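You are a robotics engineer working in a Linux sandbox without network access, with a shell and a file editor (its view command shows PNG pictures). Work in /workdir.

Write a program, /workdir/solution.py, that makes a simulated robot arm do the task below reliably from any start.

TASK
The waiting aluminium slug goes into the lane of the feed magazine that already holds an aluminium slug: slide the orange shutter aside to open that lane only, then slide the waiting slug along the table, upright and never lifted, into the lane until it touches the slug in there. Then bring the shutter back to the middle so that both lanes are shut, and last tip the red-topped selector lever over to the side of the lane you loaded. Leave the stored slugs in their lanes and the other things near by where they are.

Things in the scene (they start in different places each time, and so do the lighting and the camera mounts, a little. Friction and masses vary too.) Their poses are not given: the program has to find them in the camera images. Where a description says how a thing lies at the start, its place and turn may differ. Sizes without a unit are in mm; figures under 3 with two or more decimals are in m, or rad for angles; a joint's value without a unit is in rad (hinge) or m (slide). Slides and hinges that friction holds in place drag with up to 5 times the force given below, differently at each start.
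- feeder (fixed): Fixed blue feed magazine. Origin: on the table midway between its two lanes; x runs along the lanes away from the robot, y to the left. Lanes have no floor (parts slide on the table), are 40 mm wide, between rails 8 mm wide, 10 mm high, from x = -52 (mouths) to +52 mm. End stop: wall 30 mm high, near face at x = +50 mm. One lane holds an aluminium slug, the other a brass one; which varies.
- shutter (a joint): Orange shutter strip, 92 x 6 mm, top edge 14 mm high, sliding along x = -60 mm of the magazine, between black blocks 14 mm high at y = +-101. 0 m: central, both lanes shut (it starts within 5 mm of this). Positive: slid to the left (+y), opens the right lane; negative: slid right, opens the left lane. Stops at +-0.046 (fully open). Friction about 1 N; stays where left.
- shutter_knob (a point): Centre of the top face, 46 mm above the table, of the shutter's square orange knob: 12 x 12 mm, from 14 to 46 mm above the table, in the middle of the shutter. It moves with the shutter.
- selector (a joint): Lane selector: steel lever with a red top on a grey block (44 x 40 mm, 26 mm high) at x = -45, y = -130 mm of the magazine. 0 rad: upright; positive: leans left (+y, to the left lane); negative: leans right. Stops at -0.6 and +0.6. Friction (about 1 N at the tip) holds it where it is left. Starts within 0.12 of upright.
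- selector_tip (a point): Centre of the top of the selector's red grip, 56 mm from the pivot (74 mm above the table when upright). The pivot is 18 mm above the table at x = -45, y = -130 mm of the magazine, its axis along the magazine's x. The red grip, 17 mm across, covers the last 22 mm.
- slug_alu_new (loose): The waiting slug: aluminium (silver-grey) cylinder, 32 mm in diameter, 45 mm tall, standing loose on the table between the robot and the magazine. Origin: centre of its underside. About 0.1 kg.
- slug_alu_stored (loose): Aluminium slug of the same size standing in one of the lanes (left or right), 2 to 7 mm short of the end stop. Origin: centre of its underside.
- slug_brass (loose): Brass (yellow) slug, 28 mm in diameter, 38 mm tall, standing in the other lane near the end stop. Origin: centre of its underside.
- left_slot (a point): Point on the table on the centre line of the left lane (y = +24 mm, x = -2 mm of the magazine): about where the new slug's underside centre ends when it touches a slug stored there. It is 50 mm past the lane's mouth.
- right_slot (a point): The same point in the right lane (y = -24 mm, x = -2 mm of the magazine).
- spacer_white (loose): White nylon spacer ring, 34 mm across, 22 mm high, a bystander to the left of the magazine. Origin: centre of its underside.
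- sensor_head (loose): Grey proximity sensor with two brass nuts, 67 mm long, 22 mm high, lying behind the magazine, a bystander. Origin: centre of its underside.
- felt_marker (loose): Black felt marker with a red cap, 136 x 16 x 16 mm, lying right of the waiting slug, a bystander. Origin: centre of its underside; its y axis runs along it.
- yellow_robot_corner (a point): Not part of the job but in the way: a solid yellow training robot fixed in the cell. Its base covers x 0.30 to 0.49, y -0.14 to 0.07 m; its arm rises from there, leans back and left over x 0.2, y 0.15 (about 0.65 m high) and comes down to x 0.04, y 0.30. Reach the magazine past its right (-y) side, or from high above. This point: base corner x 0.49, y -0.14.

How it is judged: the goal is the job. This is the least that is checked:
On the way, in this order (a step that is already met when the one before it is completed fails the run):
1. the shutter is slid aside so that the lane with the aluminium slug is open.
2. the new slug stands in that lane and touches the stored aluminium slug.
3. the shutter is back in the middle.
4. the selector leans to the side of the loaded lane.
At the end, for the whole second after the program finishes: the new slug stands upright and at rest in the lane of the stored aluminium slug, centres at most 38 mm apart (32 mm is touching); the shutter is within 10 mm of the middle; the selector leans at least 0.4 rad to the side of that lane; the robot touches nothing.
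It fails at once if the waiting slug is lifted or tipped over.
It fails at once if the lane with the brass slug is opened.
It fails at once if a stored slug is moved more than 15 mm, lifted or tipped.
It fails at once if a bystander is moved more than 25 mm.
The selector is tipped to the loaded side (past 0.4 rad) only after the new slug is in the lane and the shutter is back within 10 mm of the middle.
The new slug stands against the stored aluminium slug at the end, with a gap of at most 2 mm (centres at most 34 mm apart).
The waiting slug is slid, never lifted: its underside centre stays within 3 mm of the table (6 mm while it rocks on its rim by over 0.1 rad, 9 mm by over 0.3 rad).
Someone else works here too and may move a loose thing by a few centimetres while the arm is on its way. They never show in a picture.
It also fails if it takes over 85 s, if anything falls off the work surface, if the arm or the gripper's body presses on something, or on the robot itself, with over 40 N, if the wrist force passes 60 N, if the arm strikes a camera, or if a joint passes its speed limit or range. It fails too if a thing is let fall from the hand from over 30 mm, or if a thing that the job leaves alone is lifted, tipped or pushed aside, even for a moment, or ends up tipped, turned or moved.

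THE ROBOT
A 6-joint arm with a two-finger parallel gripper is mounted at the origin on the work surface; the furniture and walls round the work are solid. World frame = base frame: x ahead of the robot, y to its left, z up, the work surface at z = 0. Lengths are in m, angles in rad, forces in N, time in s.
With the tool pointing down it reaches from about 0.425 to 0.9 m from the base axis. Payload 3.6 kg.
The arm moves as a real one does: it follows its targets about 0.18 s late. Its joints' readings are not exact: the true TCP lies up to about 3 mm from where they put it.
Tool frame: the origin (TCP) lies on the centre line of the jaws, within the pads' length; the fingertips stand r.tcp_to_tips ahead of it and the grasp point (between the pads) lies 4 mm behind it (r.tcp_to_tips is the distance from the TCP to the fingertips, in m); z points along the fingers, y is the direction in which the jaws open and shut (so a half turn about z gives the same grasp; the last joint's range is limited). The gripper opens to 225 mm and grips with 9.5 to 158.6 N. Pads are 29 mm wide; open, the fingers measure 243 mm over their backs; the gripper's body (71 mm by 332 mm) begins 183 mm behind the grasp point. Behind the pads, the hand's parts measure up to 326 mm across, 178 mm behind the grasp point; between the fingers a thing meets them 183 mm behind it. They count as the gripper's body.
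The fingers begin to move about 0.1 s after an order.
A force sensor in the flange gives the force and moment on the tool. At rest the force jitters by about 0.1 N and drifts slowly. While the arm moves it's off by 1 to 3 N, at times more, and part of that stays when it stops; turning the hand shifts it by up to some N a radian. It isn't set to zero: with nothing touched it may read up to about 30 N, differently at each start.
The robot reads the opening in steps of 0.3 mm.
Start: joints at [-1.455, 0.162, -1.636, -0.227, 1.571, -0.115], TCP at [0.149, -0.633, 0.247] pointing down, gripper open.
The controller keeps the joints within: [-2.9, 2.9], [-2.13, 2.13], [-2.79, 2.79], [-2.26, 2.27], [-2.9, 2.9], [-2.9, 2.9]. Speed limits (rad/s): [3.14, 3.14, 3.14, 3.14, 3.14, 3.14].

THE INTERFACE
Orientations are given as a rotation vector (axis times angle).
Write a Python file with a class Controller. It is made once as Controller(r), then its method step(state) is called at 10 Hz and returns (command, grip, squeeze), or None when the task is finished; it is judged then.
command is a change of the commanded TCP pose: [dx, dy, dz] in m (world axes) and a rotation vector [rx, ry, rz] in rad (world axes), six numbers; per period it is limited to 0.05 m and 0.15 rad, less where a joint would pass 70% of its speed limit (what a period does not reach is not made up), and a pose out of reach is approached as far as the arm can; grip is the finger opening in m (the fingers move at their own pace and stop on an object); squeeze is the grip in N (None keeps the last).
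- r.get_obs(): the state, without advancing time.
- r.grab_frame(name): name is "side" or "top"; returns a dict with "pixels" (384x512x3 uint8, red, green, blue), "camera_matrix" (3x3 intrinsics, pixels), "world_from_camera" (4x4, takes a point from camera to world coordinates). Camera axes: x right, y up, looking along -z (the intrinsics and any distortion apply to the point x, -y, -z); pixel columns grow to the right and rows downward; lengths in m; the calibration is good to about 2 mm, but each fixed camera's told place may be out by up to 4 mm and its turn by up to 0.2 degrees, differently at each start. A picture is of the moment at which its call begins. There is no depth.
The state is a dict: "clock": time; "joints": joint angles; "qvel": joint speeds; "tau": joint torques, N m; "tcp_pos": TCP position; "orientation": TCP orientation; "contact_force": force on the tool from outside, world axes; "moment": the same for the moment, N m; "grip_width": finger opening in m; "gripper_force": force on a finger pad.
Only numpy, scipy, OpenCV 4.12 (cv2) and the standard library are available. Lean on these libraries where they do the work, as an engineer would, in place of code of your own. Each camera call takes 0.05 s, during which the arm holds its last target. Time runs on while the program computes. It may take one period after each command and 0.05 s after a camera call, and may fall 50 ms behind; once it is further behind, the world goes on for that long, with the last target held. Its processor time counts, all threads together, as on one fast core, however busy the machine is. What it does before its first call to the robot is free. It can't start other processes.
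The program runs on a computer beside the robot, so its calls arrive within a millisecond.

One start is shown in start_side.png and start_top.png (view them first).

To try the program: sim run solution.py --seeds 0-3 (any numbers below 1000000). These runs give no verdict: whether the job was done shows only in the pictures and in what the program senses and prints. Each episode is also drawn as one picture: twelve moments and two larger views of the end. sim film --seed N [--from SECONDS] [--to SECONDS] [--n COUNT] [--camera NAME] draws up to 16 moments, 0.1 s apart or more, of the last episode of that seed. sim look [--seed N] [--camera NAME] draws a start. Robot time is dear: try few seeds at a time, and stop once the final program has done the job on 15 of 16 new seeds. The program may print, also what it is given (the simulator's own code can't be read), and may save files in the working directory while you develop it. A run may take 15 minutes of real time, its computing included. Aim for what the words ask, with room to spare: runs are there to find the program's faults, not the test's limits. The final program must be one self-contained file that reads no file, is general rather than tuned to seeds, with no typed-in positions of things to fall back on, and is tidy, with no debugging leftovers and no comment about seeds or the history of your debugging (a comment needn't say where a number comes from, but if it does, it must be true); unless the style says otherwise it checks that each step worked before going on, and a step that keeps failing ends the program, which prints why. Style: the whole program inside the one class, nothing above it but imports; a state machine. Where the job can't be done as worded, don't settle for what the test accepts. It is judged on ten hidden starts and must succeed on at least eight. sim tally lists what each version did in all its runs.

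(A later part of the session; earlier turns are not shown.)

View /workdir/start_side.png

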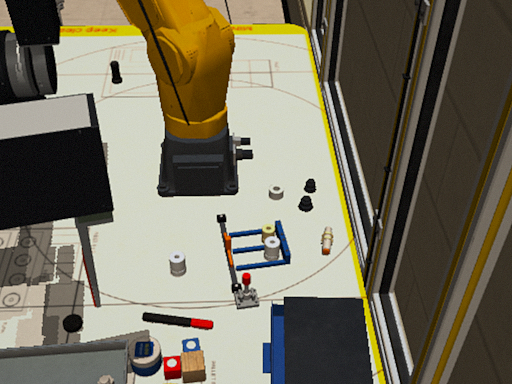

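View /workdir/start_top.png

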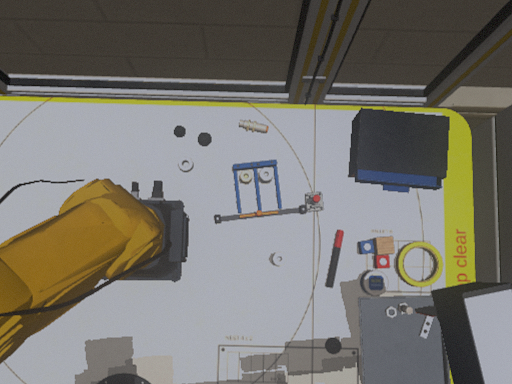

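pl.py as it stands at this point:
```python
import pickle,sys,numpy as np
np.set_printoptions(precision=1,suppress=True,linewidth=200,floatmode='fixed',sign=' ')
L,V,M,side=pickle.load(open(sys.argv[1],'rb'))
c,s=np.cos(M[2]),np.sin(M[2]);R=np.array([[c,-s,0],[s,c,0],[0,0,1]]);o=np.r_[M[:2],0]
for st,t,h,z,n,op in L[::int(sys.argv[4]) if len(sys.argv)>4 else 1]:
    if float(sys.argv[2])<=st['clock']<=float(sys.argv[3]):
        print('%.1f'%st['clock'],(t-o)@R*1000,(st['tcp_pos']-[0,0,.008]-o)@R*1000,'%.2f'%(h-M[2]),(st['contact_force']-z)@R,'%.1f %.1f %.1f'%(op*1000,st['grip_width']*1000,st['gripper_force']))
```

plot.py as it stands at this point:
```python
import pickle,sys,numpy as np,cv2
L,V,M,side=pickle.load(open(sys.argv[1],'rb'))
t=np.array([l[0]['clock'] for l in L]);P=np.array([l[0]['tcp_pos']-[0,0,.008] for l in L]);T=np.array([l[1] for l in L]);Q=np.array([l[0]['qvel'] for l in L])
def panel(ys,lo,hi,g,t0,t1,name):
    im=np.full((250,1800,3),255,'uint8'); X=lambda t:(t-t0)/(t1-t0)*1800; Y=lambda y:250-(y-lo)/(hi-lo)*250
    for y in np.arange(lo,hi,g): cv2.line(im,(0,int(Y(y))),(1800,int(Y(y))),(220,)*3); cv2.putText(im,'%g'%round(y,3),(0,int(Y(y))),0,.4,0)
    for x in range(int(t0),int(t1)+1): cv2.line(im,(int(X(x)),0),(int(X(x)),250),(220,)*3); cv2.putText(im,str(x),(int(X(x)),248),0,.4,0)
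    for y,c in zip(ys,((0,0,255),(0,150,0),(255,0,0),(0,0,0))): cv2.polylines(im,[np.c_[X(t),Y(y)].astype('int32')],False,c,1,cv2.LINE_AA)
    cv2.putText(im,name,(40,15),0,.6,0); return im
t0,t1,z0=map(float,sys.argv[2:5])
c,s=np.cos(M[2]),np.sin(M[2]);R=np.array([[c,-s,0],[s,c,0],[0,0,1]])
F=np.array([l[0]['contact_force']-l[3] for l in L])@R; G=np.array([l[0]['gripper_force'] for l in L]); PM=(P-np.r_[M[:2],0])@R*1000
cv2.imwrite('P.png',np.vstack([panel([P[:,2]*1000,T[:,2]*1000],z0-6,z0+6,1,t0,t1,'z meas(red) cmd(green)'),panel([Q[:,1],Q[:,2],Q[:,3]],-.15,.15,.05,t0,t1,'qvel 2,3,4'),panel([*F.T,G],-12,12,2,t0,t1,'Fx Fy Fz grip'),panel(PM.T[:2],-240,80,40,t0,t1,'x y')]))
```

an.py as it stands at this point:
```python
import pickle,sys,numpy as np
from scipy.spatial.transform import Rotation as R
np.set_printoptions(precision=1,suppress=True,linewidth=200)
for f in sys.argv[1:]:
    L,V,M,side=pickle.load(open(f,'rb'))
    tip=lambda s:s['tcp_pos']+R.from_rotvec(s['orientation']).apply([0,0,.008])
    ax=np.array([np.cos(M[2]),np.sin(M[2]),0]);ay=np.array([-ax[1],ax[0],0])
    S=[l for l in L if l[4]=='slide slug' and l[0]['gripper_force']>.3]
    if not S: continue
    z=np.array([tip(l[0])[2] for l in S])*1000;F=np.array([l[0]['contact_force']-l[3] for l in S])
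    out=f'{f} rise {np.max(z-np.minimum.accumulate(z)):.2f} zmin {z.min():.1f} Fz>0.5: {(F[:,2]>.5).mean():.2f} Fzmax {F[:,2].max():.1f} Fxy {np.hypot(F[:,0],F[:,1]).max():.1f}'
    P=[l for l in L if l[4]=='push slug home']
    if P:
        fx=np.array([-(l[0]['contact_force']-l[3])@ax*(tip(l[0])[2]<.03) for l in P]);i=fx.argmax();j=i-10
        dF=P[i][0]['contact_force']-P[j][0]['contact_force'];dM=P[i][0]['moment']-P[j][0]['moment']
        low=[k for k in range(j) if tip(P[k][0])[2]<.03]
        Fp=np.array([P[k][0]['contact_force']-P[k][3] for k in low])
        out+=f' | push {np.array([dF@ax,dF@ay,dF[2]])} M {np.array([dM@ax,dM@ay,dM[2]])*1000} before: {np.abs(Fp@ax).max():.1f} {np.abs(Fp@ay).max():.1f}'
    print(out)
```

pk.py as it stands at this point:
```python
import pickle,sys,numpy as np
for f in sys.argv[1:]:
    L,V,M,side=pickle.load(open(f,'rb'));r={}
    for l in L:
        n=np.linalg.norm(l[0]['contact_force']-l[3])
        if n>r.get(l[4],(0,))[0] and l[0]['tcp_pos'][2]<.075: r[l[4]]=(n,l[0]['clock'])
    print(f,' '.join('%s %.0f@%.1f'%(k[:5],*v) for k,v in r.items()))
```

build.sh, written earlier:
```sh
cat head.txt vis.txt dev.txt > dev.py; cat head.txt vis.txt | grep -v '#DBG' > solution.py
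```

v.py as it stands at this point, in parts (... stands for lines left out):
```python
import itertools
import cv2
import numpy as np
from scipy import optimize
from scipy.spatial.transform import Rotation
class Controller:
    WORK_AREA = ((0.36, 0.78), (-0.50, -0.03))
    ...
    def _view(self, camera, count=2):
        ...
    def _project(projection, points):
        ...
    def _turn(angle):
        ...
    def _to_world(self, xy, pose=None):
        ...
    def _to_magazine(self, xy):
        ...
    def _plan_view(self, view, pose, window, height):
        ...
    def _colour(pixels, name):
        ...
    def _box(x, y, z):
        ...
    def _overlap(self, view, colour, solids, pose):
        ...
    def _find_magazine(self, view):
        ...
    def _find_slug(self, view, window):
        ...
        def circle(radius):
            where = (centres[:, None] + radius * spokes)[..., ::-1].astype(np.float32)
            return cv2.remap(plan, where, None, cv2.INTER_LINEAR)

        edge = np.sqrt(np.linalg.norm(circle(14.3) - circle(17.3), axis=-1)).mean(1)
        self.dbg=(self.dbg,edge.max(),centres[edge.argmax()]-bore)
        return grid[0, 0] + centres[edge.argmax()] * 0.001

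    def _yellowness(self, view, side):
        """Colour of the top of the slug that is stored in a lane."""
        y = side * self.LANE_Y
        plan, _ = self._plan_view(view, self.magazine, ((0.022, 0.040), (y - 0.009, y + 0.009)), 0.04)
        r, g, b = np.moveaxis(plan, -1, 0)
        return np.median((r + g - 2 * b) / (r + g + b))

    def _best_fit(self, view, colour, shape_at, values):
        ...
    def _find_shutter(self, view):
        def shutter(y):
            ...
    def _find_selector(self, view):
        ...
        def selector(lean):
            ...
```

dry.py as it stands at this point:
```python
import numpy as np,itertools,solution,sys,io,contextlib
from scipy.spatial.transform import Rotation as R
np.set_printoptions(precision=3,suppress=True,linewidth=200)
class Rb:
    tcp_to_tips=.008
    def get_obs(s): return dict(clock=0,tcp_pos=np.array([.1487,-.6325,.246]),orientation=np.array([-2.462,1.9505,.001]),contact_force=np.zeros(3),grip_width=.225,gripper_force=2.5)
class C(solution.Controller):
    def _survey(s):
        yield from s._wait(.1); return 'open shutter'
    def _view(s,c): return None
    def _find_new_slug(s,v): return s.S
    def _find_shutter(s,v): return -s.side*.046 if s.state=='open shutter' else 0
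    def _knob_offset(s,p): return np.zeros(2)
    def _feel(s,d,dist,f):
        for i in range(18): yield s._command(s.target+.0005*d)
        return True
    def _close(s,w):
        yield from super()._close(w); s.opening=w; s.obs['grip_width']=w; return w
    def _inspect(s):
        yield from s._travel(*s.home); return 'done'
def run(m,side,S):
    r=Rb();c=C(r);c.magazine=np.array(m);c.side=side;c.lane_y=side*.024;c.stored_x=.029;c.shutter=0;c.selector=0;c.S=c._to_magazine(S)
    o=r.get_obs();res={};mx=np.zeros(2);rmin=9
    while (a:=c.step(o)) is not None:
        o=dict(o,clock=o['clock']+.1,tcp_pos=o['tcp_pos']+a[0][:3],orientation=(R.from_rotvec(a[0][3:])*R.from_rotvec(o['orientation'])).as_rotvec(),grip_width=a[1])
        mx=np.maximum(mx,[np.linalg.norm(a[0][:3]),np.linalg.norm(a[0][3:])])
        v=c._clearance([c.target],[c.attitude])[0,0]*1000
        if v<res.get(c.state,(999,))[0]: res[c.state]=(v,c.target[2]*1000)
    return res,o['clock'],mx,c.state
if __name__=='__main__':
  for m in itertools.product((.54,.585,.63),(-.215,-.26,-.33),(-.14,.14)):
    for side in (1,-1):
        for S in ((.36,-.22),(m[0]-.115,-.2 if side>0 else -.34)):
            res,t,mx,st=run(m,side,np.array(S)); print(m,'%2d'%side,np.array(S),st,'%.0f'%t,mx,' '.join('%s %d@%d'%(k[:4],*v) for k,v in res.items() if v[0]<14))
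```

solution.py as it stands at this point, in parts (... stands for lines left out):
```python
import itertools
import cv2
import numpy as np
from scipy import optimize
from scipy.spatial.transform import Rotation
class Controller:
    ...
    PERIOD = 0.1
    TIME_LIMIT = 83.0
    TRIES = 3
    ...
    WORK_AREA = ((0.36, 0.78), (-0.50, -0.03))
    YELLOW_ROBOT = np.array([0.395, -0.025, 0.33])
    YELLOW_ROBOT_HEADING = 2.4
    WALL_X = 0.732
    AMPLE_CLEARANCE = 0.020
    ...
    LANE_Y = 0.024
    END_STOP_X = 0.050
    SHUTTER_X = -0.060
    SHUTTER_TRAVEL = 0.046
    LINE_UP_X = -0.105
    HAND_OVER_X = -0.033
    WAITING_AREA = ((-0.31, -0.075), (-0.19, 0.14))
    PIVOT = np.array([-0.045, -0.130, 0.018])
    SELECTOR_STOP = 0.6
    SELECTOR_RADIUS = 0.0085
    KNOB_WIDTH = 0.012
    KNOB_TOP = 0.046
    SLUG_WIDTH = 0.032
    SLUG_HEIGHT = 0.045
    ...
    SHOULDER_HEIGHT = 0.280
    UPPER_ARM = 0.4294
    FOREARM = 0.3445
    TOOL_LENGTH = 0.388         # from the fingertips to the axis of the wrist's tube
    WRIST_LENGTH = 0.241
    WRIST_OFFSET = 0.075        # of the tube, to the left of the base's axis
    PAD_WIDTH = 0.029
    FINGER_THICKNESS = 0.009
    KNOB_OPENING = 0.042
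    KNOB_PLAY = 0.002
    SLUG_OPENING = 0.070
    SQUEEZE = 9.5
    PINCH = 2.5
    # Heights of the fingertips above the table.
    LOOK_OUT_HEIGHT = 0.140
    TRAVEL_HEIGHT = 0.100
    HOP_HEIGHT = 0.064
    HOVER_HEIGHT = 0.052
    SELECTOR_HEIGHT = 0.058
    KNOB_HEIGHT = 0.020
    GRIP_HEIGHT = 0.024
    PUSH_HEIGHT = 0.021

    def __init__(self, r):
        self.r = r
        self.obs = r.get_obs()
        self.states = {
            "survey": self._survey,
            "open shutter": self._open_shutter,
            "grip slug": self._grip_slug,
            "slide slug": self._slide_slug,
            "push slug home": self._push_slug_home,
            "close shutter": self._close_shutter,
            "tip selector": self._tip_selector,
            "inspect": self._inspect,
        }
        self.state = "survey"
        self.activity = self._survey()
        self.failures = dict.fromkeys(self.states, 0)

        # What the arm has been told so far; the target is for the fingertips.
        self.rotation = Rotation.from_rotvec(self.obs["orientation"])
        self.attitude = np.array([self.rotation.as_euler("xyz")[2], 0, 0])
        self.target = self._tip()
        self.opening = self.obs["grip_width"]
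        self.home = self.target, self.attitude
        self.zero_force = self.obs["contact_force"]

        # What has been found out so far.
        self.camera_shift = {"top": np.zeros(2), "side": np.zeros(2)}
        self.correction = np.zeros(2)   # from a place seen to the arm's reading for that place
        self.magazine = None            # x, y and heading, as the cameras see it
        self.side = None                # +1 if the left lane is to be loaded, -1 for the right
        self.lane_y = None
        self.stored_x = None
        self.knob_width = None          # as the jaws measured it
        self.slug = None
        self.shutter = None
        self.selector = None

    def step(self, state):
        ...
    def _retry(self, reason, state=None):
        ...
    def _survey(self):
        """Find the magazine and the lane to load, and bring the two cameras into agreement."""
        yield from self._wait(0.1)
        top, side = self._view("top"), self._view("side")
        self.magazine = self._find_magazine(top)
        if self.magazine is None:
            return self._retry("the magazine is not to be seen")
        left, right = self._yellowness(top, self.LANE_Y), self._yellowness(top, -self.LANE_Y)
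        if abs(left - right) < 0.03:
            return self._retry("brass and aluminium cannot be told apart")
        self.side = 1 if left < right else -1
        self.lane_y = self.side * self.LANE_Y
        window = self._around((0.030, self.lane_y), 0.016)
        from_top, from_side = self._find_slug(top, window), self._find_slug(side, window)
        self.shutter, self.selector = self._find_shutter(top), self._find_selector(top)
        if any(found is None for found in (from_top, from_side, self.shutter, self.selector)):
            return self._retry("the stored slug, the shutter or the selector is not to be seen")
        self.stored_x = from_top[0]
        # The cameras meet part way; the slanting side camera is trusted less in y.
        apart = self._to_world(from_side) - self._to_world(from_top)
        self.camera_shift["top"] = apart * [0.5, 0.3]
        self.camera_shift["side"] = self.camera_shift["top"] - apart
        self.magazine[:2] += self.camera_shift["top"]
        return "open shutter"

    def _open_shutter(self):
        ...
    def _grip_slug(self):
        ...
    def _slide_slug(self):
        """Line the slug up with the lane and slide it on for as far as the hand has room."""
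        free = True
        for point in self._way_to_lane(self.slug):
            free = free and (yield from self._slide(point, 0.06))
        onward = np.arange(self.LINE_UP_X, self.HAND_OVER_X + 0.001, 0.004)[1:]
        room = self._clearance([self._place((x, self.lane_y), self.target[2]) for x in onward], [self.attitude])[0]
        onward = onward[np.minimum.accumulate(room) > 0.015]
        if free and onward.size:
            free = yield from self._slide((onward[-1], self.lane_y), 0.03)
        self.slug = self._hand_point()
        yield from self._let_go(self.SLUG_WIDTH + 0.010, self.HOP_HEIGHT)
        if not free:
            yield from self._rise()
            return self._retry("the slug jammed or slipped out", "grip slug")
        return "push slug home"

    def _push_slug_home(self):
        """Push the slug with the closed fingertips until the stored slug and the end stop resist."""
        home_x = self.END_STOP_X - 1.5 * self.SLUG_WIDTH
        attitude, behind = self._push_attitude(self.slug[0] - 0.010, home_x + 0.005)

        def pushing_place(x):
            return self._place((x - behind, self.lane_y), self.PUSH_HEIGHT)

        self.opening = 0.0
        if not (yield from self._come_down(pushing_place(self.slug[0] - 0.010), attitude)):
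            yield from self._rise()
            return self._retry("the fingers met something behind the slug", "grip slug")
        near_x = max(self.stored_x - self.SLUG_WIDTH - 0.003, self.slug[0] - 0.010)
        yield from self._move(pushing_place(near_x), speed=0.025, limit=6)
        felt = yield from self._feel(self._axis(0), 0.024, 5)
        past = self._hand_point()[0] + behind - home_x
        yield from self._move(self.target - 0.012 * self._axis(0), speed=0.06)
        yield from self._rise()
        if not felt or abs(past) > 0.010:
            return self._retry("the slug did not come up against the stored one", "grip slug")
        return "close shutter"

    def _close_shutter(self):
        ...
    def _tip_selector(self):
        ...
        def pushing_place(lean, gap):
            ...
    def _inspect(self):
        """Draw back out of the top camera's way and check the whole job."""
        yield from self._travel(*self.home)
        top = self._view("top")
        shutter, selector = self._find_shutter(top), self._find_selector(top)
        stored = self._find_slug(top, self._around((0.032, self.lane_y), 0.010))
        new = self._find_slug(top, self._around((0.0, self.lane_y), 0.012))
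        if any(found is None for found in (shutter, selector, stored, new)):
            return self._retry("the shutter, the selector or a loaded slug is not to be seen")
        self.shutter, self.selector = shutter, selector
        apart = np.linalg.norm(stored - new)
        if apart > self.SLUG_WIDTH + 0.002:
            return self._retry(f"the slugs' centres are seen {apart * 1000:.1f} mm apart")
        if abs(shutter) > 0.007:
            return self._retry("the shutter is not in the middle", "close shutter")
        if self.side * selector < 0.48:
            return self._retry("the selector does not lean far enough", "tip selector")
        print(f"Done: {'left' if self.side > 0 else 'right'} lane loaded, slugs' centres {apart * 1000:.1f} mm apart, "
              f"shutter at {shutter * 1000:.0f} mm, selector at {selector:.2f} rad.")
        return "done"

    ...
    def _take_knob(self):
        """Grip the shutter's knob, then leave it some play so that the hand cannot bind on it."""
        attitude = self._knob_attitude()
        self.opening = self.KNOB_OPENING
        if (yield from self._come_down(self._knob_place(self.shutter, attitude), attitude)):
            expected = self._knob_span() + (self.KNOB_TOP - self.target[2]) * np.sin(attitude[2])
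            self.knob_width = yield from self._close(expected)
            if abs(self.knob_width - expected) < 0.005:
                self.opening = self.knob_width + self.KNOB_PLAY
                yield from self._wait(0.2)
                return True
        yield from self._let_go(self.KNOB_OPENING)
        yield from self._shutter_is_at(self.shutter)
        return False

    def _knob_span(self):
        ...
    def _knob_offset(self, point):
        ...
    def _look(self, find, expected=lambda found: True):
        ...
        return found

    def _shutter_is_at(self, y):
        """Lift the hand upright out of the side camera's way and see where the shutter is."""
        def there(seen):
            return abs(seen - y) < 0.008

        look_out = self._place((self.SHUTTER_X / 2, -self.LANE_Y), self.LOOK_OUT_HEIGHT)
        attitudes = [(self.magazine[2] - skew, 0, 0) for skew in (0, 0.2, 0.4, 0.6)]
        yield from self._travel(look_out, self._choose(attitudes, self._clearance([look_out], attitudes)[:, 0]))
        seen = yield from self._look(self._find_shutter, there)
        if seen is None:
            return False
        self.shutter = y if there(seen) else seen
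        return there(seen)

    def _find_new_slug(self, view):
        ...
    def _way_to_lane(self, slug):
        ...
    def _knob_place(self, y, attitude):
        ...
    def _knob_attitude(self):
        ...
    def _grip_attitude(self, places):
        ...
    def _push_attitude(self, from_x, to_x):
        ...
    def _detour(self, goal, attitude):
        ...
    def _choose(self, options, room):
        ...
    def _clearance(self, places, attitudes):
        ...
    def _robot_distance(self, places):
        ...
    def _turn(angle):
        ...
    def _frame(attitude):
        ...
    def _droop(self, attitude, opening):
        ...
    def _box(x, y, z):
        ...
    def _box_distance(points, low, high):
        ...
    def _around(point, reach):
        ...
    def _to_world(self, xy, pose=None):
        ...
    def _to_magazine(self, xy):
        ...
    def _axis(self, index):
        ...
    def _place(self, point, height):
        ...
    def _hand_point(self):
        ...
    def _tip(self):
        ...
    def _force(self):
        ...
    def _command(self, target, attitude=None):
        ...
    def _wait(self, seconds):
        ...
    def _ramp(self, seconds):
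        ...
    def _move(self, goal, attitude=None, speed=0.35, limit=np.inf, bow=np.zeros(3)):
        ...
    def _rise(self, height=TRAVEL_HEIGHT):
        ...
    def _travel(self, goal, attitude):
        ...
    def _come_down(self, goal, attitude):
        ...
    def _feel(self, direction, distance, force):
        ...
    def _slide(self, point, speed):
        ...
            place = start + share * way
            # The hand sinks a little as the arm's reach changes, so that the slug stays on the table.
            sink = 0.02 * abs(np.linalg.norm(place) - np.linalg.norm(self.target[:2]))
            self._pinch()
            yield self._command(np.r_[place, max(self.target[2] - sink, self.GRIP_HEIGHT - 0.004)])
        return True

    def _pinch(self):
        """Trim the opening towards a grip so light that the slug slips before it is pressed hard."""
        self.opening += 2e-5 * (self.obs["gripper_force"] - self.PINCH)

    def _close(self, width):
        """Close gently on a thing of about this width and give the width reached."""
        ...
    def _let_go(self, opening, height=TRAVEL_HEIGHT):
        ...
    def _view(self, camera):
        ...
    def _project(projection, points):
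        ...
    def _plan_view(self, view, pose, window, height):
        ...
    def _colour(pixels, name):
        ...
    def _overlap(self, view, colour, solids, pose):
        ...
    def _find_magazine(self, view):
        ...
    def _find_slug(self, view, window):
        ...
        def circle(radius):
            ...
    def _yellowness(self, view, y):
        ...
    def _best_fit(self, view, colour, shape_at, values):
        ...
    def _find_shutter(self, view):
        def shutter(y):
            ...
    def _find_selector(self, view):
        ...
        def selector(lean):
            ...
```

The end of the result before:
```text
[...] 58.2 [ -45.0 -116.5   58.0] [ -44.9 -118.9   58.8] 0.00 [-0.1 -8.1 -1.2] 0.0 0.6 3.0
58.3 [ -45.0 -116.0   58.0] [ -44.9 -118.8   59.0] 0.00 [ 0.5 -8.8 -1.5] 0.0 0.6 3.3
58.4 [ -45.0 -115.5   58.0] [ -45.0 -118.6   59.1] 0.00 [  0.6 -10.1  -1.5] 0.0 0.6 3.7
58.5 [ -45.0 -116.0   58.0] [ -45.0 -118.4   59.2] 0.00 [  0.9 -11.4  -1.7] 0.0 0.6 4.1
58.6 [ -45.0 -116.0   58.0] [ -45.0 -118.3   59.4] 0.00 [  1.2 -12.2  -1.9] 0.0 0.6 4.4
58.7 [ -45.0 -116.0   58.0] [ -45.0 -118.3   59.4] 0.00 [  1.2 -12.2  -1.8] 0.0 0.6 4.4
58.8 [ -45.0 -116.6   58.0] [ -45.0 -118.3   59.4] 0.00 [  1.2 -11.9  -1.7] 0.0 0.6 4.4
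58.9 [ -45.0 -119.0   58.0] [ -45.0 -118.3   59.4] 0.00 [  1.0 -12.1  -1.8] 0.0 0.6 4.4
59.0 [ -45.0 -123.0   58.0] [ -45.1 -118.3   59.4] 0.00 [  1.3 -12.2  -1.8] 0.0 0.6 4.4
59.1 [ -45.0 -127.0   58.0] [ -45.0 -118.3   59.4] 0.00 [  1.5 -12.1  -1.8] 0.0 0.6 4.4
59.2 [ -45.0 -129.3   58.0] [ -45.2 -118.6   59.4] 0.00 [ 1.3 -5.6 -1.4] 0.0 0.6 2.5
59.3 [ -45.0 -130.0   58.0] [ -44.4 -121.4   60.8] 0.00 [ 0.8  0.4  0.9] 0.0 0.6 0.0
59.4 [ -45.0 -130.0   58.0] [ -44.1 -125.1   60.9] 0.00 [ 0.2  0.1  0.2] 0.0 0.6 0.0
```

```bash
cd /workdir; python3 pl.py log_6083.pkl 38.3 40.6; echo; python3 pl.py log_6083.pkl 45.5 48.5; echo; python3 pl.py log_6213.pkl 37.6 39.2;  python3 plot.py log_6151.pkl 18 30 23; cp P.png P1.png; python3 plot.py log_6213.pkl 18 30 23; python3 -c "
import cv2,numpy as np
cv2.imwrite('P.png',np.vstack([cv2.imread('P1.png')[:750],cv2.imread('P.png')[:750]]))"
```

View /workdir/P.png

```text
38.4 [-31.7  22.9  21.0] [-33.3  20.7  21.3] -0.00 [-0.3  0.3 -0.5] 0.0 0.6 0.1
38.5 [-31.2  22.9  21.0] [-32.9  20.7  21.3] -0.00 [-0.6  0.1 -0.6] 0.0 0.6 0.0
38.6 [-30.7  22.9  21.0] [-32.4  20.7  21.3] -0.00 [-0.8  0.1 -0.4] 0.0 0.6 0.1
38.7 [-30.2  22.9  21.0] [-31.9  20.7  21.3] -0.00 [-0.6 -0.2 -0.3] 0.0 0.6 0.1
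38.8 [-29.7  22.9  21.0] [-31.4  20.7  21.3] -0.00 [-0.6  0.1 -0.1] 0.0 0.6 0.0
38.9 [-29.2  22.9  21.0] [-30.9  20.7  21.3] -0.00 [-0.4  0.1 -0.2] 0.0 0.6 0.0
39.0 [-28.7  22.9  21.0] [-30.4  20.7  21.2] -0.00 [-0.8  0.2 -0.3] 0.0 0.6 0.2
39.1 [-28.2  22.9  21.0] [-29.9  20.7  21.3] -0.00 [-0.5 -0.2  0.0] 0.0 0.6 0.0
39.2 [-27.7  22.9  21.0] [-29.3  20.7  21.3] -0.00 [-0.3  0.1  0.0] 0.0 0.6 0.1
39.3 [-27.2  22.9  21.0] [-28.8  20.8  21.3] -0.00 [-0.8 -0.0 -0.2] 0.0 0.6 0.2
39.4 [-26.7  22.9  21.0] [-28.4  20.8  21.2] -0.00 [-2.0  0.2 -0.4] 0.0 0.6 0.7
39.5 [-26.2  22.9  21.0] [-28.1  20.9  21.1] -0.00 [-4.2  0.3  1.3] 0.0 0.6 2.0
39.6 [-26.7  22.9  21.0] [-28.2  20.9  20.9] -0.00 [-35.9   1.2  27.0] 0.0 0.6 16.8
39.7 [-26.7  22.9  21.0] [-28.2  21.0  20.5] -0.00 [-36.9   1.6  22.0] 0.0 0.6 16.6
39.8 [-26.7  22.9  21.0] [-28.5  21.1  20.4] -0.00 [-28.6  -0.5  22.0] 0.0 0.6 14.1
39.9 [-27.6  22.9  21.0] [-28.5  21.1  20.4] -0.00 [-28.4  -0.5  22.2] 0.0 0.6 14.1
40.0 [-30.6  22.9  21.0] [-28.5  21.1  20.4] -0.00 [-28.5  -0.5  22.0] 0.0 0.6 14.1
40.1 [-34.9  22.9  21.0] [-28.5  21.1  20.4] -0.00 [-28.6  -0.7  22.1] 0.0 0.6 14.1
40.2 [-37.9  22.9  21.0] [-28.5  21.1  20.4] -0.00 [-25.8  -2.3  23.8] 0.0 0.6 13.4
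40.3 [-38.7  22.9  21.0] [-30.8  23.0  19.1] -0.00 [ 1.3  1.3 -1.6] 0.0 0.6 0.0
40.4 [-38.7  22.9  21.0] [-34.3  23.3  19.1] -0.00 [ 0.1  0.4 -0.4] 0.0 0.6 0.0
40.5 [-38.7  22.9  21.0] [-36.6  22.7  19.8] -0.00 [ 0.3  0.7 -1.0] 0.0 0.6 0.0
40.6 [-38.7  22.9  21.0] [-37.8  22.1  20.5] -0.00 [ 0.2  0.5 -0.7] 0.0 0.6 0.0

45.6 [-60.0 -45.5  25.0] [-60.3 -47.3  26.0] 0.00 [ 0.1  0.0  0.1] 42.0 42.1 0.0
45.7 [-60.0 -45.5  25.0] [-60.2 -47.3  25.7] 0.00 [ 0.0  0.2  0.0] 42.0 42.1 0.0
45.8 [-60.0 -45.5  25.0] [-60.2 -47.3  25.5] 0.00 [-0.3 -0.0  0.0] 38.0 42.1 0.0
45.9 [-60.0 -45.5  25.0] [-60.2 -47.4  25.4] 0.00 [-0.1  0.1 -0.1] 34.0 42.1 0.0
46.0 [-60.0 -45.5  25.0] [-60.2 -47.4  25.4] 0.00 [-0.2  0.3 -0.1] 30.0 38.5 0.0
46.1 [-60.0 -45.5  25.0] [-60.2 -47.3  25.4] 0.00 [ 0.0  0.2  0.2] 26.0 34.6 0.0
46.2 [-60.0 -45.5  25.0] [-60.2 -47.4  25.4] 0.00 [-0.1  0.1  0.0] 22.0 30.7 0.0
46.3 [-60.0 -45.5  25.0] [-60.2 -47.3  25.4] 0.00 [-0.1  0.0  0.0] 18.0 26.6 0.0
46.4 [-60.0 -45.5  25.0] [-60.2 -47.4  25.4] 0.00 [-0.2  0.1  0.1] 14.0 22.7 0.0
46.5 [-60.0 -45.5  25.0] [-60.2 -47.4  25.4] 0.00 [-0.1  0.1  0.0] 10.0 18.8 0.0
46.6 [-60.0 -45.5  25.0] [-60.0 -46.6  25.3] 0.00 [-4.9 12.3 10.3] 6.0 14.7 6.3
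46.7 [-60.0 -45.5  25.0] [-59.8 -46.3  25.3] 0.00 [-8.3 13.5 16.8] 0.0 13.9 9.5
46.8 [-60.0 -45.5  25.0] [-59.9 -46.2  25.3] 0.00 [-8.5 13.2 16.8] 0.0 13.9 9.5
46.9 [-60.0 -45.5  25.0] [-59.8 -46.3  25.3] 0.00 [-8.6 13.3 16.5] 0.0 13.9 9.5
47.0 [-60.0 -45.5  25.0] [-59.9 -46.3  25.3] 0.00 [-8.5 13.5 16.6] 15.9 13.9 9.5
47.1 [-60.0 -45.5  25.0] [-59.8 -46.3  25.3] 0.00 [-8.5 13.4 16.6] 15.9 13.9 9.5
47.2 [-60.0 -44.9  25.0] [-59.9 -46.5  25.3] 0.00 [ 0.0  0.7  0.6] 15.9 15.5 0.2
47.3 [-60.0 -43.0  25.0] [-59.9 -46.4  25.3] 0.00 [ 0.1  0.0  0.3] 15.9 15.8 0.0
47.4 [-60.0 -39.6  25.0] [-59.9 -46.5  25.3] 0.00 [-0.1  0.1  0.5] 15.9 15.8 0.0
47.5 [-60.0 -35.7  25.0] [-60.3 -45.7  24.7] 0.00 [-0.4 -0.2  0.9] 15.9 15.8 0.0
47.6 [-60.0 -31.8  25.0] [-60.6 -43.6  23.7] 0.00 [-0.1 -3.1  2.9] 15.9 15.8 1.3
47.7 [-60.0 -27.8  25.0] [-61.1 -39.7  22.2] 0.00 [ 0.9 -2.2  0.6] 15.9 15.8 1.3
47.8 [-60.0 -23.9  25.0] [-61.3 -35.7  22.4] 0.00 [ 1.2 -3.0 -2.1] 15.9 15.8 1.3
47.9 [-60.0 -20.0  25.0] [-61.4 -31.8  23.0] 0.00 [-0.0 -2.0 -3.2] 15.9 15.8 1.3
48.0 [-60.0 -16.1  25.0] [-61.1 -28.1  23.8] 0.00 [-0.6 -1.9 -2.8] 15.9 15.8 1.3
48.1 [-60.0 -12.2  25.0] [-60.9 -24.5  24.5] 0.00 [-1.2 -2.4 -2.9] 15.9 15.8 1.3
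48.2 [-60.0  -8.3  25.0] [-60.7 -20.9  24.9] 0.00 [-0.4 -2.1 -3.4] 15.9 15.8 1.3
48.3 [-60.0  -4.3  25.0] [-60.7 -17.1  25.1] 0.00 [-1.1 -2.7 -2.4] 15.9 15.8 1.3
48.4 [-60.0  -1.0  25.0] [-60.6 -12.9  25.2] 0.00 [-2.0 -2.4 -1.0] 15.9 15.8 1.3
48.5 [-60.0   1.0  25.0] [-60.4  -8.8  25.2] 0.00 [-2.3 -2.8 -1.4] 15.9 15.8 1.3

37.6 [-31.3 -27.4  21.0] [-33.1 -30.3  21.1] -0.00 [-0.9  0.1 -0.3] 0.0 0.6 0.2
37.7 [-30.8 -27.4  21.0] [-32.4 -30.2  21.2] -0.00 [-1.0 -0.0 -0.6] 0.0 0.6 0.2
37.8 [-30.3 -27.4  21.0] [-31.9 -30.2  21.1] -0.00 [-1.0 -0.1 -0.2] 0.0 0.6 0.2
37.9 [-29.8 -27.4  21.0] [-31.4 -30.2  21.1] -0.00 [-1.0  0.0 -0.3] 0.0 0.6 0.2
38.0 [-29.3 -27.4  21.0] [-31.0 -30.2  21.1] -0.00 [-0.7  0.0 -0.7] 0.0 0.6 0.1
38.1 [-28.8 -27.4  21.0] [-30.6 -30.1  21.0] -0.00 [-1.7 -0.0 -0.5] 0.0 0.6 0.4
38.2 [-28.3 -27.4  21.0] [-30.3 -30.0  20.9] -0.00 [-2.0 -0.2 -0.4] 0.0 0.6 1.0
38.3 [-28.8 -27.4  21.0] [-30.7 -30.1  20.8] -0.00 [-20.2  -0.2  13.5] 0.0 0.6 10.0
38.4 [-28.8 -27.4  21.0] [-30.7 -30.1  20.7] -0.00 [-21.4   1.4  14.2] 0.0 0.6 10.7
38.5 [-28.8 -27.4  21.0] [-30.7 -30.1  20.7] -0.00 [-22.1   1.5  15.0] 0.0 0.6 11.0
38.6 [-29.7 -27.4  21.0] [-30.7 -30.1  20.7] -0.00 [-22.1   1.7  15.2] 0.0 0.6 11.0
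38.7 [-32.7 -27.4  21.0] [-30.7 -30.0  20.7] -0.00 [-22.1   1.6  14.9] 0.0 0.6 11.0
38.8 [-37.0 -27.4  21.0] [-30.7 -30.1  20.7] -0.00 [-22.1   1.4  15.1] 0.0 0.6 11.0
38.9 [-40.0 -27.4  21.0] [-30.7 -30.1  20.7] -0.00 [-22.0   1.7  15.2] 0.0 0.6 11.0
39.0 [-40.8 -27.4  21.0] [-32.0 -28.9  19.8] -0.00 [ 0.3  0.3 -0.4] 0.0 0.6 0.0
39.1 [-40.8 -27.4  21.0] [-35.7 -27.7  18.9] -0.00 [-0.3  0.6 -0.9] 0.0 0.6 0.0
```

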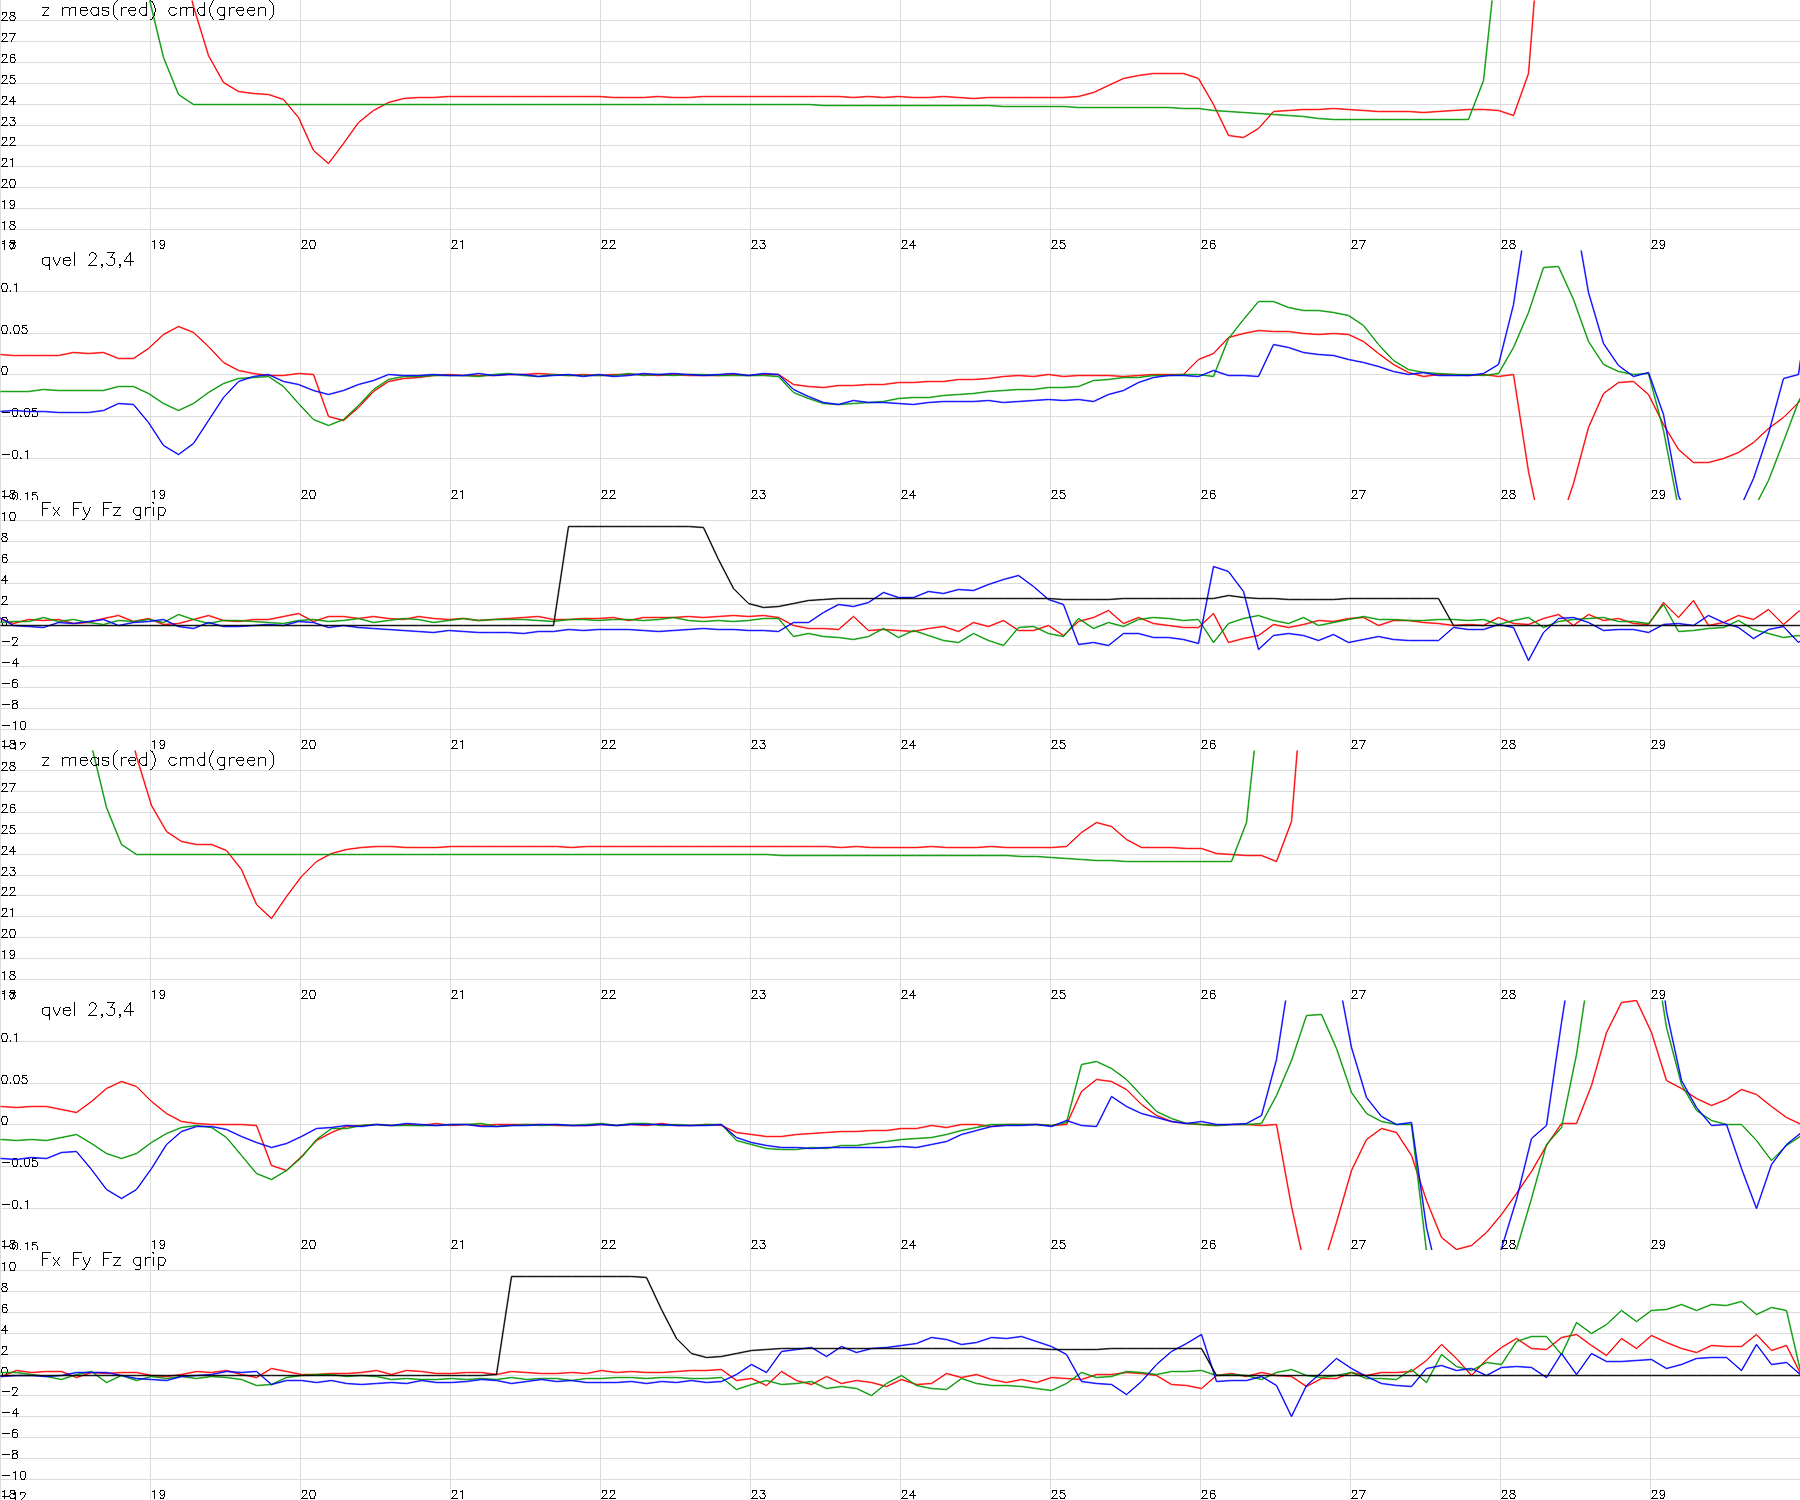

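```bash
cd /workdir; python3 - <<'E'
import pickle,numpy as np
np.set_printoptions(precision=1,suppress=True,linewidth=200)
for f,a,b in (('log_6083.pkl',39,39.9),('log_6213.pkl',37.9,38.6),('log_6151.pkl',38.6,39.6)):
    L=pickle.load(open(f,'rb'))[0];S=[l for l in L if a<l[0]['clock']<b];print(f)
    for l in S: s=l[0];print('%.1f'%s['clock'],(s['joints']-S[0][0]['joints'])*1000,s['tau']-S[0][0]['tau'],s['contact_force']-l[3],(s['moment']-S[0][0]['moment']).round(2),'%.2f'%s['gripper_force'])
E
sim film --seed 11 --from 39.3 --to 40.8 --n 8 --camera top; sim tally
```

```text
log_6083.pkl
39.1 [0. 0. 0. 0. 0. 0.] [0. 0. 0. 0. 0. 0.] [-0.5 -0.2  0. ] [0. 0. 0.] 0.00
39.2 [0.4 0.9 1.4 0.4 0.4 0.4] [ 0.1 -0.1  0.  -0.  -0.3  0. ] [-0.3  0.1  0. ] [-0.  0.  0.] 0.07
39.3 [0.8 1.6 2.7 0.9 0.6 0.8] [ 0.1 -0.2  0.2 -0.1 -0.3  0. ] [-0.8  0.1 -0.2] [0.  0.1 0. ] 0.21
39.4 [1.2 2.5 4.  1.5 0.6 1.2] [ 0.4 -0.3  0.6 -0.3 -0.3  0. ] [-1.9  0.5 -0.4] [0.  0.5 0.1] 0.67
39.5 [1.5 3.3 5.1 2.1 0.5 1.7] [ 1.  -0.   1.4 -0.8 -0.3  0. ] [-4.1  0.8  1.3] [0.2 1.3 0.3] 1.95
39.6 [1.8 3.8 6.2 3.5 0.  2. ] [ 3.1  4.9  4.8 -4.4 -0.1  0.1] [-35.4   5.8  27. ] [ 4.1 10.4  3. ] 16.85
39.7 [ 2.1  4.6  7.1  4.6 -0.2  1.9] [ 2.   2.   3.9 -5.2  0.2  0.2] [-36.4   6.3  22. ] [ 3.9 10.5  3. ] 16.60
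39.8 [ 2.1  4.6  7.1  5.4 -0.5  2. ] [ 1.2  0.1  2.7 -4.6  0.1  0.2] [-28.4   3.2  22. ] [2.9 8.6 2.5] 14.10
39.9 [ 2.1  4.6  7.2  5.3 -0.5  1.9] [ 1.  -0.3  2.4 -4.6  0.1  0.2] [-28.2   3.1  22.2] [2.9 8.6 2.5] 14.06
log_6213.pkl
37.9 [0. 0. 0. 0. 0. 0.] [0. 0. 0. 0. 0. 0.] [-1.  -0.1 -0.3] [0. 0. 0.] 0.20
38.0 [ 0.5  0.7  1.2  0.4 -0.   0.5] [-0.  -0.3  0.1 -0.   0.1 -0. ] [-0.7 -0.1 -0.7] [ 0.  -0.1 -0. ] 0.11
38.1 [1.  1.5 2.3 0.8 0.  1.1] [ 0.  -0.2  0.1 -0.3  0.1 -0. ] [-1.6 -0.3 -0.5] [0.  0.1 0. ] 0.37
38.2 [ 1.5  2.1  3.3  1.6 -0.   1.1] [ 0.4 -0.3  0.7 -1.1  0.1  0.2] [-2.  -0.4 -0.4] [-0.   0.5  0.2] 1.00
38.3 [ 1.6  2.3  4.1  3.  -1.1  1.2] [ 3.8  6.3  3.  -3.2  0.6  0.4] [-20.   -2.8  13.5] [1.2 6.3 2.3] 10.00
38.4 [ 1.6  2.6  4.7  3.8 -1.2  1.2] [ 4.5  3.8  3.9 -3.8  0.7  0.6] [-21.4  -1.4  14.2] [1.4 6.8 2.5] 10.70
38.5 [ 1.7  2.7  4.9  3.9 -1.1  1.2] [ 3.5  4.4  3.3 -3.9  0.7  0.6] [-22.1  -1.4  15. ] [1.6 7.  2.5] 11.03
log_6151.pkl
38.7 [0. 0. 0. 0. 0. 0.] [0. 0. 0. 0. 0. 0.] [-0.9 -0.4 -0.4] [0. 0. 0.] 0.06
38.8 [0.4 0.8 1.3 0.4 0.5 0.4] [ 0.  -0.2  0.3 -0.1 -0.1 -0. ] [-1.  -0.1 -0.7] [0.  0.1 0.1] 0.27
38.9 [0.9 1.7 2.6 0.8 0.5 0.9] [-0.  -0.2  0.3 -0.1 -0.1  0. ] [-1.1 -0.1 -0.5] [0.  0.1 0.1] 0.27
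39.0 [1.3 2.5 3.9 1.1 0.5 1.3] [-0.  -0.3  0.3 -0.1 -0.  -0. ] [-0.8 -0.1 -0.4] [0.1 0.1 0. ] 0.27
39.1 [1.7 3.3 5.3 1.4 0.5 1.8] [-0.1 -0.2  0.3 -0.1 -0.   0. ] [-1.1  0.1 -0.1] [0.1 0.2 0.1] 0.50
39.2 [2.1 4.1 6.4 2.  0.5 2.2] [ 1.7  1.   2.2 -1.2  0.1  0. ] [-4.9 -1.2 -1.5] [-0.2  0.6  0.2] 0.10
39.3 [2.5 4.9 7.8 2.2 0.7 2.6] [ 0.1 -0.5  0.6  0.1 -0.1  0. ] [-1.3 -0.  -0.4] [0.1 0.3 0.1] 0.65
39.4 [2.9 5.8 8.9 2.7 0.7 3.1] [ 0.9 -0.5  1.5 -0.9 -0.  -0. ] [-4.  -0.1  0.4] [0.1 1.1 0.4] 1.76
39.5 [ 3.2  6.5 10.2  3.5  0.6  3.5] [ 1.7  0.1  2.2 -1.4  0.1  0. ] [-7.3  0.1  2.8] [0.4 2.1 0.8] 3.47
39.6 [ 3.6  7.2 11.   4.8  0.5  3.5] [ 1.2 -1.2  2.3 -2.6  0.2  0.2] [-6.   0.2  0.8] [0.2 1.9 0.7] 3.03
picture: /workdir/pics/part_3_11.png
version 1, probe.py: 2 runs, on seeds 0-1; peak wrist force 0 N, highest fall 0 mm, largest shift of a thing to be left alone 0 mm
version 2, probe.py: 12 runs, on seeds 2-13; peak wrist force 0 N, highest fall 0 mm, largest shift of a thing to be left alone 0 mm
version 3, dev.py: 1 runs, on seeds 3; peak wrist force 42 N, highest fall 0 mm, largest shift of a thing to be left alone 0 mm
version 4, dev.py: 1 runs, on seeds 3; peak wrist force 18 N, highest fall 0 mm, largest shift of a thing to be left alone 0 mm
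version 5, exp.py: 1 runs, on seeds 3; peak wrist force 2 N, highest fall 0 mm, largest shift of a thing to be left alone 0 mm
version 6, dev.py: 1 runs, on seeds 3; peak wrist force 20 N, highest fall 0 mm, largest shift of a thing to be left alone 3 mm
version 7, dev.py: 4 runs, on seeds 9,11-13; peak wrist force 21 N, highest fall 0 mm, largest shift of a thing to be left alone 2 mm
version 8, dev.py: 3 runs, on seeds 6,9,12; peak wrist force 20 N, highest fall 0 mm, largest shift of a thing to be left alone 3 mm
version 9, exp.py: 1 runs, on seeds 12; peak wrist force 4 N, highest fall 0 mm, largest shift of a thing to be left alone 0 mm
version 10, dev.py: 3 runs, on seeds 0,6,12; peak wrist force 21 N, highest fall 0 mm, largest shift of a thing to be left alone 2 mm
version 11, dev.py: 3 runs, on seeds 1,11-12; peak wrist force 36 N, highest fall 0 mm, largest shift of a thing to be left alone 6 mm
The program as it stands hasn't run.
```

```bash
cd /workdir; python3 - <<'E'
h=open('head.txt').read()
def rep(a,b):
    global h
    assert h.count(a)==1,a
    h=h.replace(a,b)
def between(a,b,new):
    global h
    i=h.index(a);j=h.index(b,i); h=h[:i]+new+h[j:]
rep("    GRIP_HEIGHT = 0.024\n    PUSH_HEIGHT = 0.021\n","    GRIP_HEIGHT = 0.026\n    PUSH_HEIGHT = 0.021\n")
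between("        if free and onward.size:","        self.slug = self._hand_point()",'''        if free and onward.size:
            end = (onward[-1], self.lane_y)
            if np.isclose(self.magazine[2] - self.attitude[0], np.pi / 2):
                # The rear pad can simply push, which leaves the slug free to follow the rails.
                self.opening = self.SLUG_WIDTH + 0.0015
                yield from self._wait(0.2)
                free = yield from self._move(self._place(end, self.target[2]), speed=0.03, limit=8)
            else:
                free = yield from self._slide(end, 0.03)
''')
between("        near_x = max(","        past = ",'''        near = pushing_place(max(home_x - 0.012, self.slug[0] - 0.010))
        free = yield from self._move(near, speed=0.03, limit=6)
        self.zero_force = self.obs["contact_force"]
        felt = free and (yield from self._feel(self._axis(0), 0.024, 2.5, 0.003))
''')
rep("        self.stored_x = None\n","")
rep("        self.stored_x = from_top[0]\n","")
between("    def _feel","    def _pinch",'''    def _feel(self, direction, distance, force, speed=0.005):
        """Creep in a direction until something resists with the force; False if nothing does."""
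        start = self.target
        while (self.target - start) @ direction < distance:
            resistance = -self._force() @ direction
            # The wrist's reading wanders while the arm moves, so a finger must confirm a small force.
            if resistance > force + 3 or (resistance > force and self.obs["gripper_force"] > force / 4):
                yield self._command(self.target - 2 * speed * self.PERIOD * direction)
                yield from self._wait(0.2)
                return True
            yield self._command(self.target + speed * self.PERIOD * direction)
        return False

    def _slide(self, point, speed):
        """Slide the pinched slug to a point; False if it jams or slips out."""
        start, lowest = self.target[:2], self._tip()[2]
        way = self._place(point, 0)[:2] - start
        for share in self._ramp(np.linalg.norm(way) / speed):
            if np.linalg.norm(self._force()[:2]) > 12 or self.obs["gripper_force"] < 0.1 * self.PINCH:
                yield self._command(self._tip())
                return False
            # To keep the slug on the table the hand sinks a little on the way, and more if it has crept up.
            place = start + share * way
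            lowest = min(lowest, self._tip()[2])
            sink = 0.012 * np.linalg.norm(place - self.target[:2]) + 0.6 * max(self._tip()[2] - lowest - 0.0001, 0)
            self._pinch()
            yield self._command(np.r_[place, max(self.target[2] - sink, self.GRIP_HEIGHT - 0.006)])
        return True

''')
rep("self._come_down(self._knob_place(self.shutter, attitude), attitude)","self._come_down(place, attitude)")
rep('''        attitude = self._knob_attitude()
''','''        attitude = self._knob_attitude()
        # A little towards the middle, so that closing does not force the shutter against its stop.
        place = self._knob_place(0.95 * self.shutter, attitude)
''')
between("        look_out = self._place","        seen = yield",'''        places = [self._place((x, -self.LANE_Y), self.LOOK_OUT_HEIGHT) for x in (-0.03, -0.06, -0.09)]
        attitudes = [(self.magazine[2] - skew, 0, 0) for skew in (0, 0.2, 0.4, 0.6)]
        attitude, place = self._choose(list(itertools.product(attitudes, places)),
                                       self._clearance(places, attitudes).ravel())
        yield from self._travel(place, attitude)
''')
rep("apart = np.linalg.norm(stored - new)","apart = np.linalg.norm(self._bore(top, stored) - self._bore(top, new))")
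open('head.txt','w').write(h)
v=open('vis.txt').read()
v=v.replace('''    def _yellowness''','''    def _bore(self, view, slug):
        """The middle of a slug's dark bore. Unlike the rim's, it is not shifted by a neighbouring slug."""
        plan, grid = self._plan_view(view, self.magazine, self._around(slug, 0.0095), self.SLUG_HEIGHT)
        grey, inside = plan.mean(-1), np.linalg.norm(grid - slug, axis=-1) < 0.0085
        darkness = np.maximum(np.median(grey[~inside]) - grey[inside], 0) + 1e-6
        return np.average(grid[inside], axis=0, weights=darkness)

    def _yellowness''')
open('vis.txt','w').write(v)
E
sh build.sh; sed -i 's/def _feel(s,d,dist,f)/def _feel(s,d,dist,f,v=0)/' dry.py; python3 dry.py | awk '/@|fail|0.04/'; rm log_*; sim run dev.py --seeds 12,11,4,7 | grep -v -E '^ +[0-9.]+ [a-z]'; python3 an.py log_*; python3 pk.py log_*
```

```text
(0.54, -0.215, 0.14) -1 [ 0.36 -0.22] done 58 [0.034 0.114] open 12@32
(0.54, -0.215, 0.14) -1 [ 0.425 -0.34 ] done 58 [0.034 0.114] open 12@32
(0.63, -0.215, -0.14)  1 [ 0.36 -0.22] done 61 [0.034 0.108] push 12@21
(0.63, -0.215, -0.14)  1 [ 0.515 -0.2  ] done 59 [0.034 0.108] push 12@21
(0.63, -0.215, 0.14)  1 [ 0.36 -0.22] done 62 [0.035 0.11 ] push 11@50 clos 13@100
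(0.63, -0.215, 0.14)  1 [ 0.515 -0.2  ] done 59 [0.035 0.11 ] push 11@50 clos 13@100
seed 12: ran (64.93 s, 0.23 s of it while the program computed)
  peaks (forces smoothed over 0.04 s; joint_speed as a share of its limit): {'wrist_N': 14.95, 'joint_speed': 0.37}
  printed:
    knob 0.014958 0.016544380532418072 [ 1.11022302e-16 -1.20000000e-01  4.00000000e-01]
    offset [-0.0001143  -0.00287038]
    shutter 0.04800000000000009
    slug [-0.16425 -0.139  ]
    handover [-0.07300049 -0.02433461] [-1.57079633  0.2         0.        ]
    push True -3.8168454753424036e-05 [ 0.   -0.04  0.32]
    knob 0.014681000000000001 0.016544380532418072 [ 0.   -0.12  0.4 ]
    shutter 4.85722573273506e-17
    sel True 0.0009833640856082323
    Done: right lane loaded, slugs' centres 32.2 mm apart, shutter at -1 mm, selector at -0.62 rad.
    log_6151.pkl [ 0.61511773 -0.22434953 -0.09036837]
seed 11: ran (64.72 s, 0.22 s of it while the program computed)
  peaks (forces smoothed over 0.04 s; joint_speed as a share of its limit): {'wrist_N': 13.45, 'joint_speed': 0.4}
  printed:
    knob 0.013850000000000001 0.015003453717178095 [-1.11022302e-16  0.00000000e+00  1.50000000e-01]
    offset [-0.00013307 -0.00102846]
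    shutter -0.04499999999999999
    slug [-0.2465  -0.00725]
    handover [-0.06904339  0.02368326] [-1.57079633  0.12        0.        ]
    push True 0.000567841990473418 [ 0.   -0.04  0.24]
    knob 0.013850000000000001 0.015003453717178093 [0.   0.   0.15]
    shutter 4.85722573273506e-17
    sel True 0.004700532462676166
    Done: left lane loaded, slugs' centres 32.0 mm apart, shutter at -1 mm, selector at 0.60 rad.
    log_6083.pkl [ 0.60832475 -0.31401756 -0.12867065]
seed 4: ran (65.58 s, 0.23 s of it while the program computed)
  peaks (forces smoothed over 0.04 s; joint_speed as a share of its limit): {'wrist_N': 14.41, 'joint_speed': 0.38}
  printed:
    knob 0.014958 0.016223190429500923 [2.77555756e-17 0.00000000e+00 2.50000000e-01]
    offset [-6.14045750e-05 -5.16028668e-04]
    shutter 0.04500000000000009
    slug [-0.12675  0.04525]
    handover [-0.04099596 -0.02432135] [-1.57079633  0.04        0.        ]
    push True 0.0021165353995079503 [ 0.   -0.04  0.08]
    knob 0.014958 0.016223190429500923 [0.   0.   0.25]
    shutter -0.0009999999999999523
    sel True 0.0025243946204504563
    Done: right lane loaded, slugs' centres 31.6 mm apart, shutter at -1 mm, selector at -0.60 rad.
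    log_5922.pkl [ 0.59222532 -0.31353576 -0.11843759]
seed 7: ran (61.11 s, 0.21 s of it while the program computed)
  peaks (forces smoothed over 0.04 s; joint_speed as a share of its limit): {'wrist_N': 14.9, 'joint_speed': 0.37}
  printed:
    knob 0.014958 0.016223190429500926 [-8.32667268e-17  0.00000000e+00  2.50000000e-01]
    offset [-0.0001131  -0.00155382]
    shutter 0.04700000000000009
    slug [-0.13975 -0.072  ]
    handover [-0.03304057 -0.02429185] [-1.57079633  0.          0.        ]
    push True -0.0022106172062334867 [-1.57079633  0.08        0.05      ]
    knob 0.014958 0.016223190429500926 [-8.32667268e-17  0.00000000e+00  2.50000000e-01]
    shutter -0.0009999999999999523
    sel True 0.002636805345744803
    Done: right lane loaded, slugs' centres 31.8 mm apart, shutter at -1 mm, selector at -0.60 rad.
    log_5425.pkl [ 0.54253222 -0.28312    -0.07265942]
seed 4 drawn, picture: /workdir/pics/film_36_4.png
seed 7 drawn, picture: /workdir/pics/film_36_7.png
seed 11 drawn, picture: /workdir/pics/film_36_11.png
seed 12 drawn, picture: /workdir/pics/film_36_12.png
4 run
log_5425.pkl rise 0.56 zmin 23.7 Fz>0.5: 0.22 Fzmax 4.4 Fxy 1.4 | push [-5.3  0.   4.1] M [ 250.1 1814.1  181.2] before: 0.8 0.7
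log_5922.pkl rise 0.04 zmin 26.0 Fz>0.5: 0.90 Fzmax 5.6 Fxy 2.4 | push [-5.4 -0.2  2.9] M [ 101.5 1894.5  173.4] before: 1.9 0.9
log_6083.pkl rise 0.10 zmin 24.9 Fz>0.5: 0.88 Fzmax 5.2 Fxy 2.5 | push [-2.1 -0.5  0.2] M [-48.4 792.2 189.7] before: 1.8 1.0
log_6151.pkl rise 1.11 zmin 24.9 Fz>0.5: 0.67 Fzmax 5.7 Fxy 2.9 | push [-5.   0.3  4.2] M [ 452.4 1659.6  629.6] before: 2.5 1.0
log_5425.pkl open  15@10.9 grip  5@16.6 slide 4@23.6 push  7@37.5 close 3@48.4 tip s 15@55.8 inspe 3@57.2
log_5922.pkl open  15@11.6 grip  6@19.4 slide 6@26.0 push  7@43.2 close 8@49.9 tip s 13@60.5 inspe 2@61.5
log_6083.pkl open  13@11.2 grip  4@16.7 slide 6@23.0 push  5@41.2 close 4@48.9 tip s 13@59.4 inspe 3@60.7
log_6151.pkl open  16@11.7 grip  3@17.4 slide 6@24.6 push  7@41.8 close 10@49.0 tip s 13@59.4 inspe 3@60.8
```

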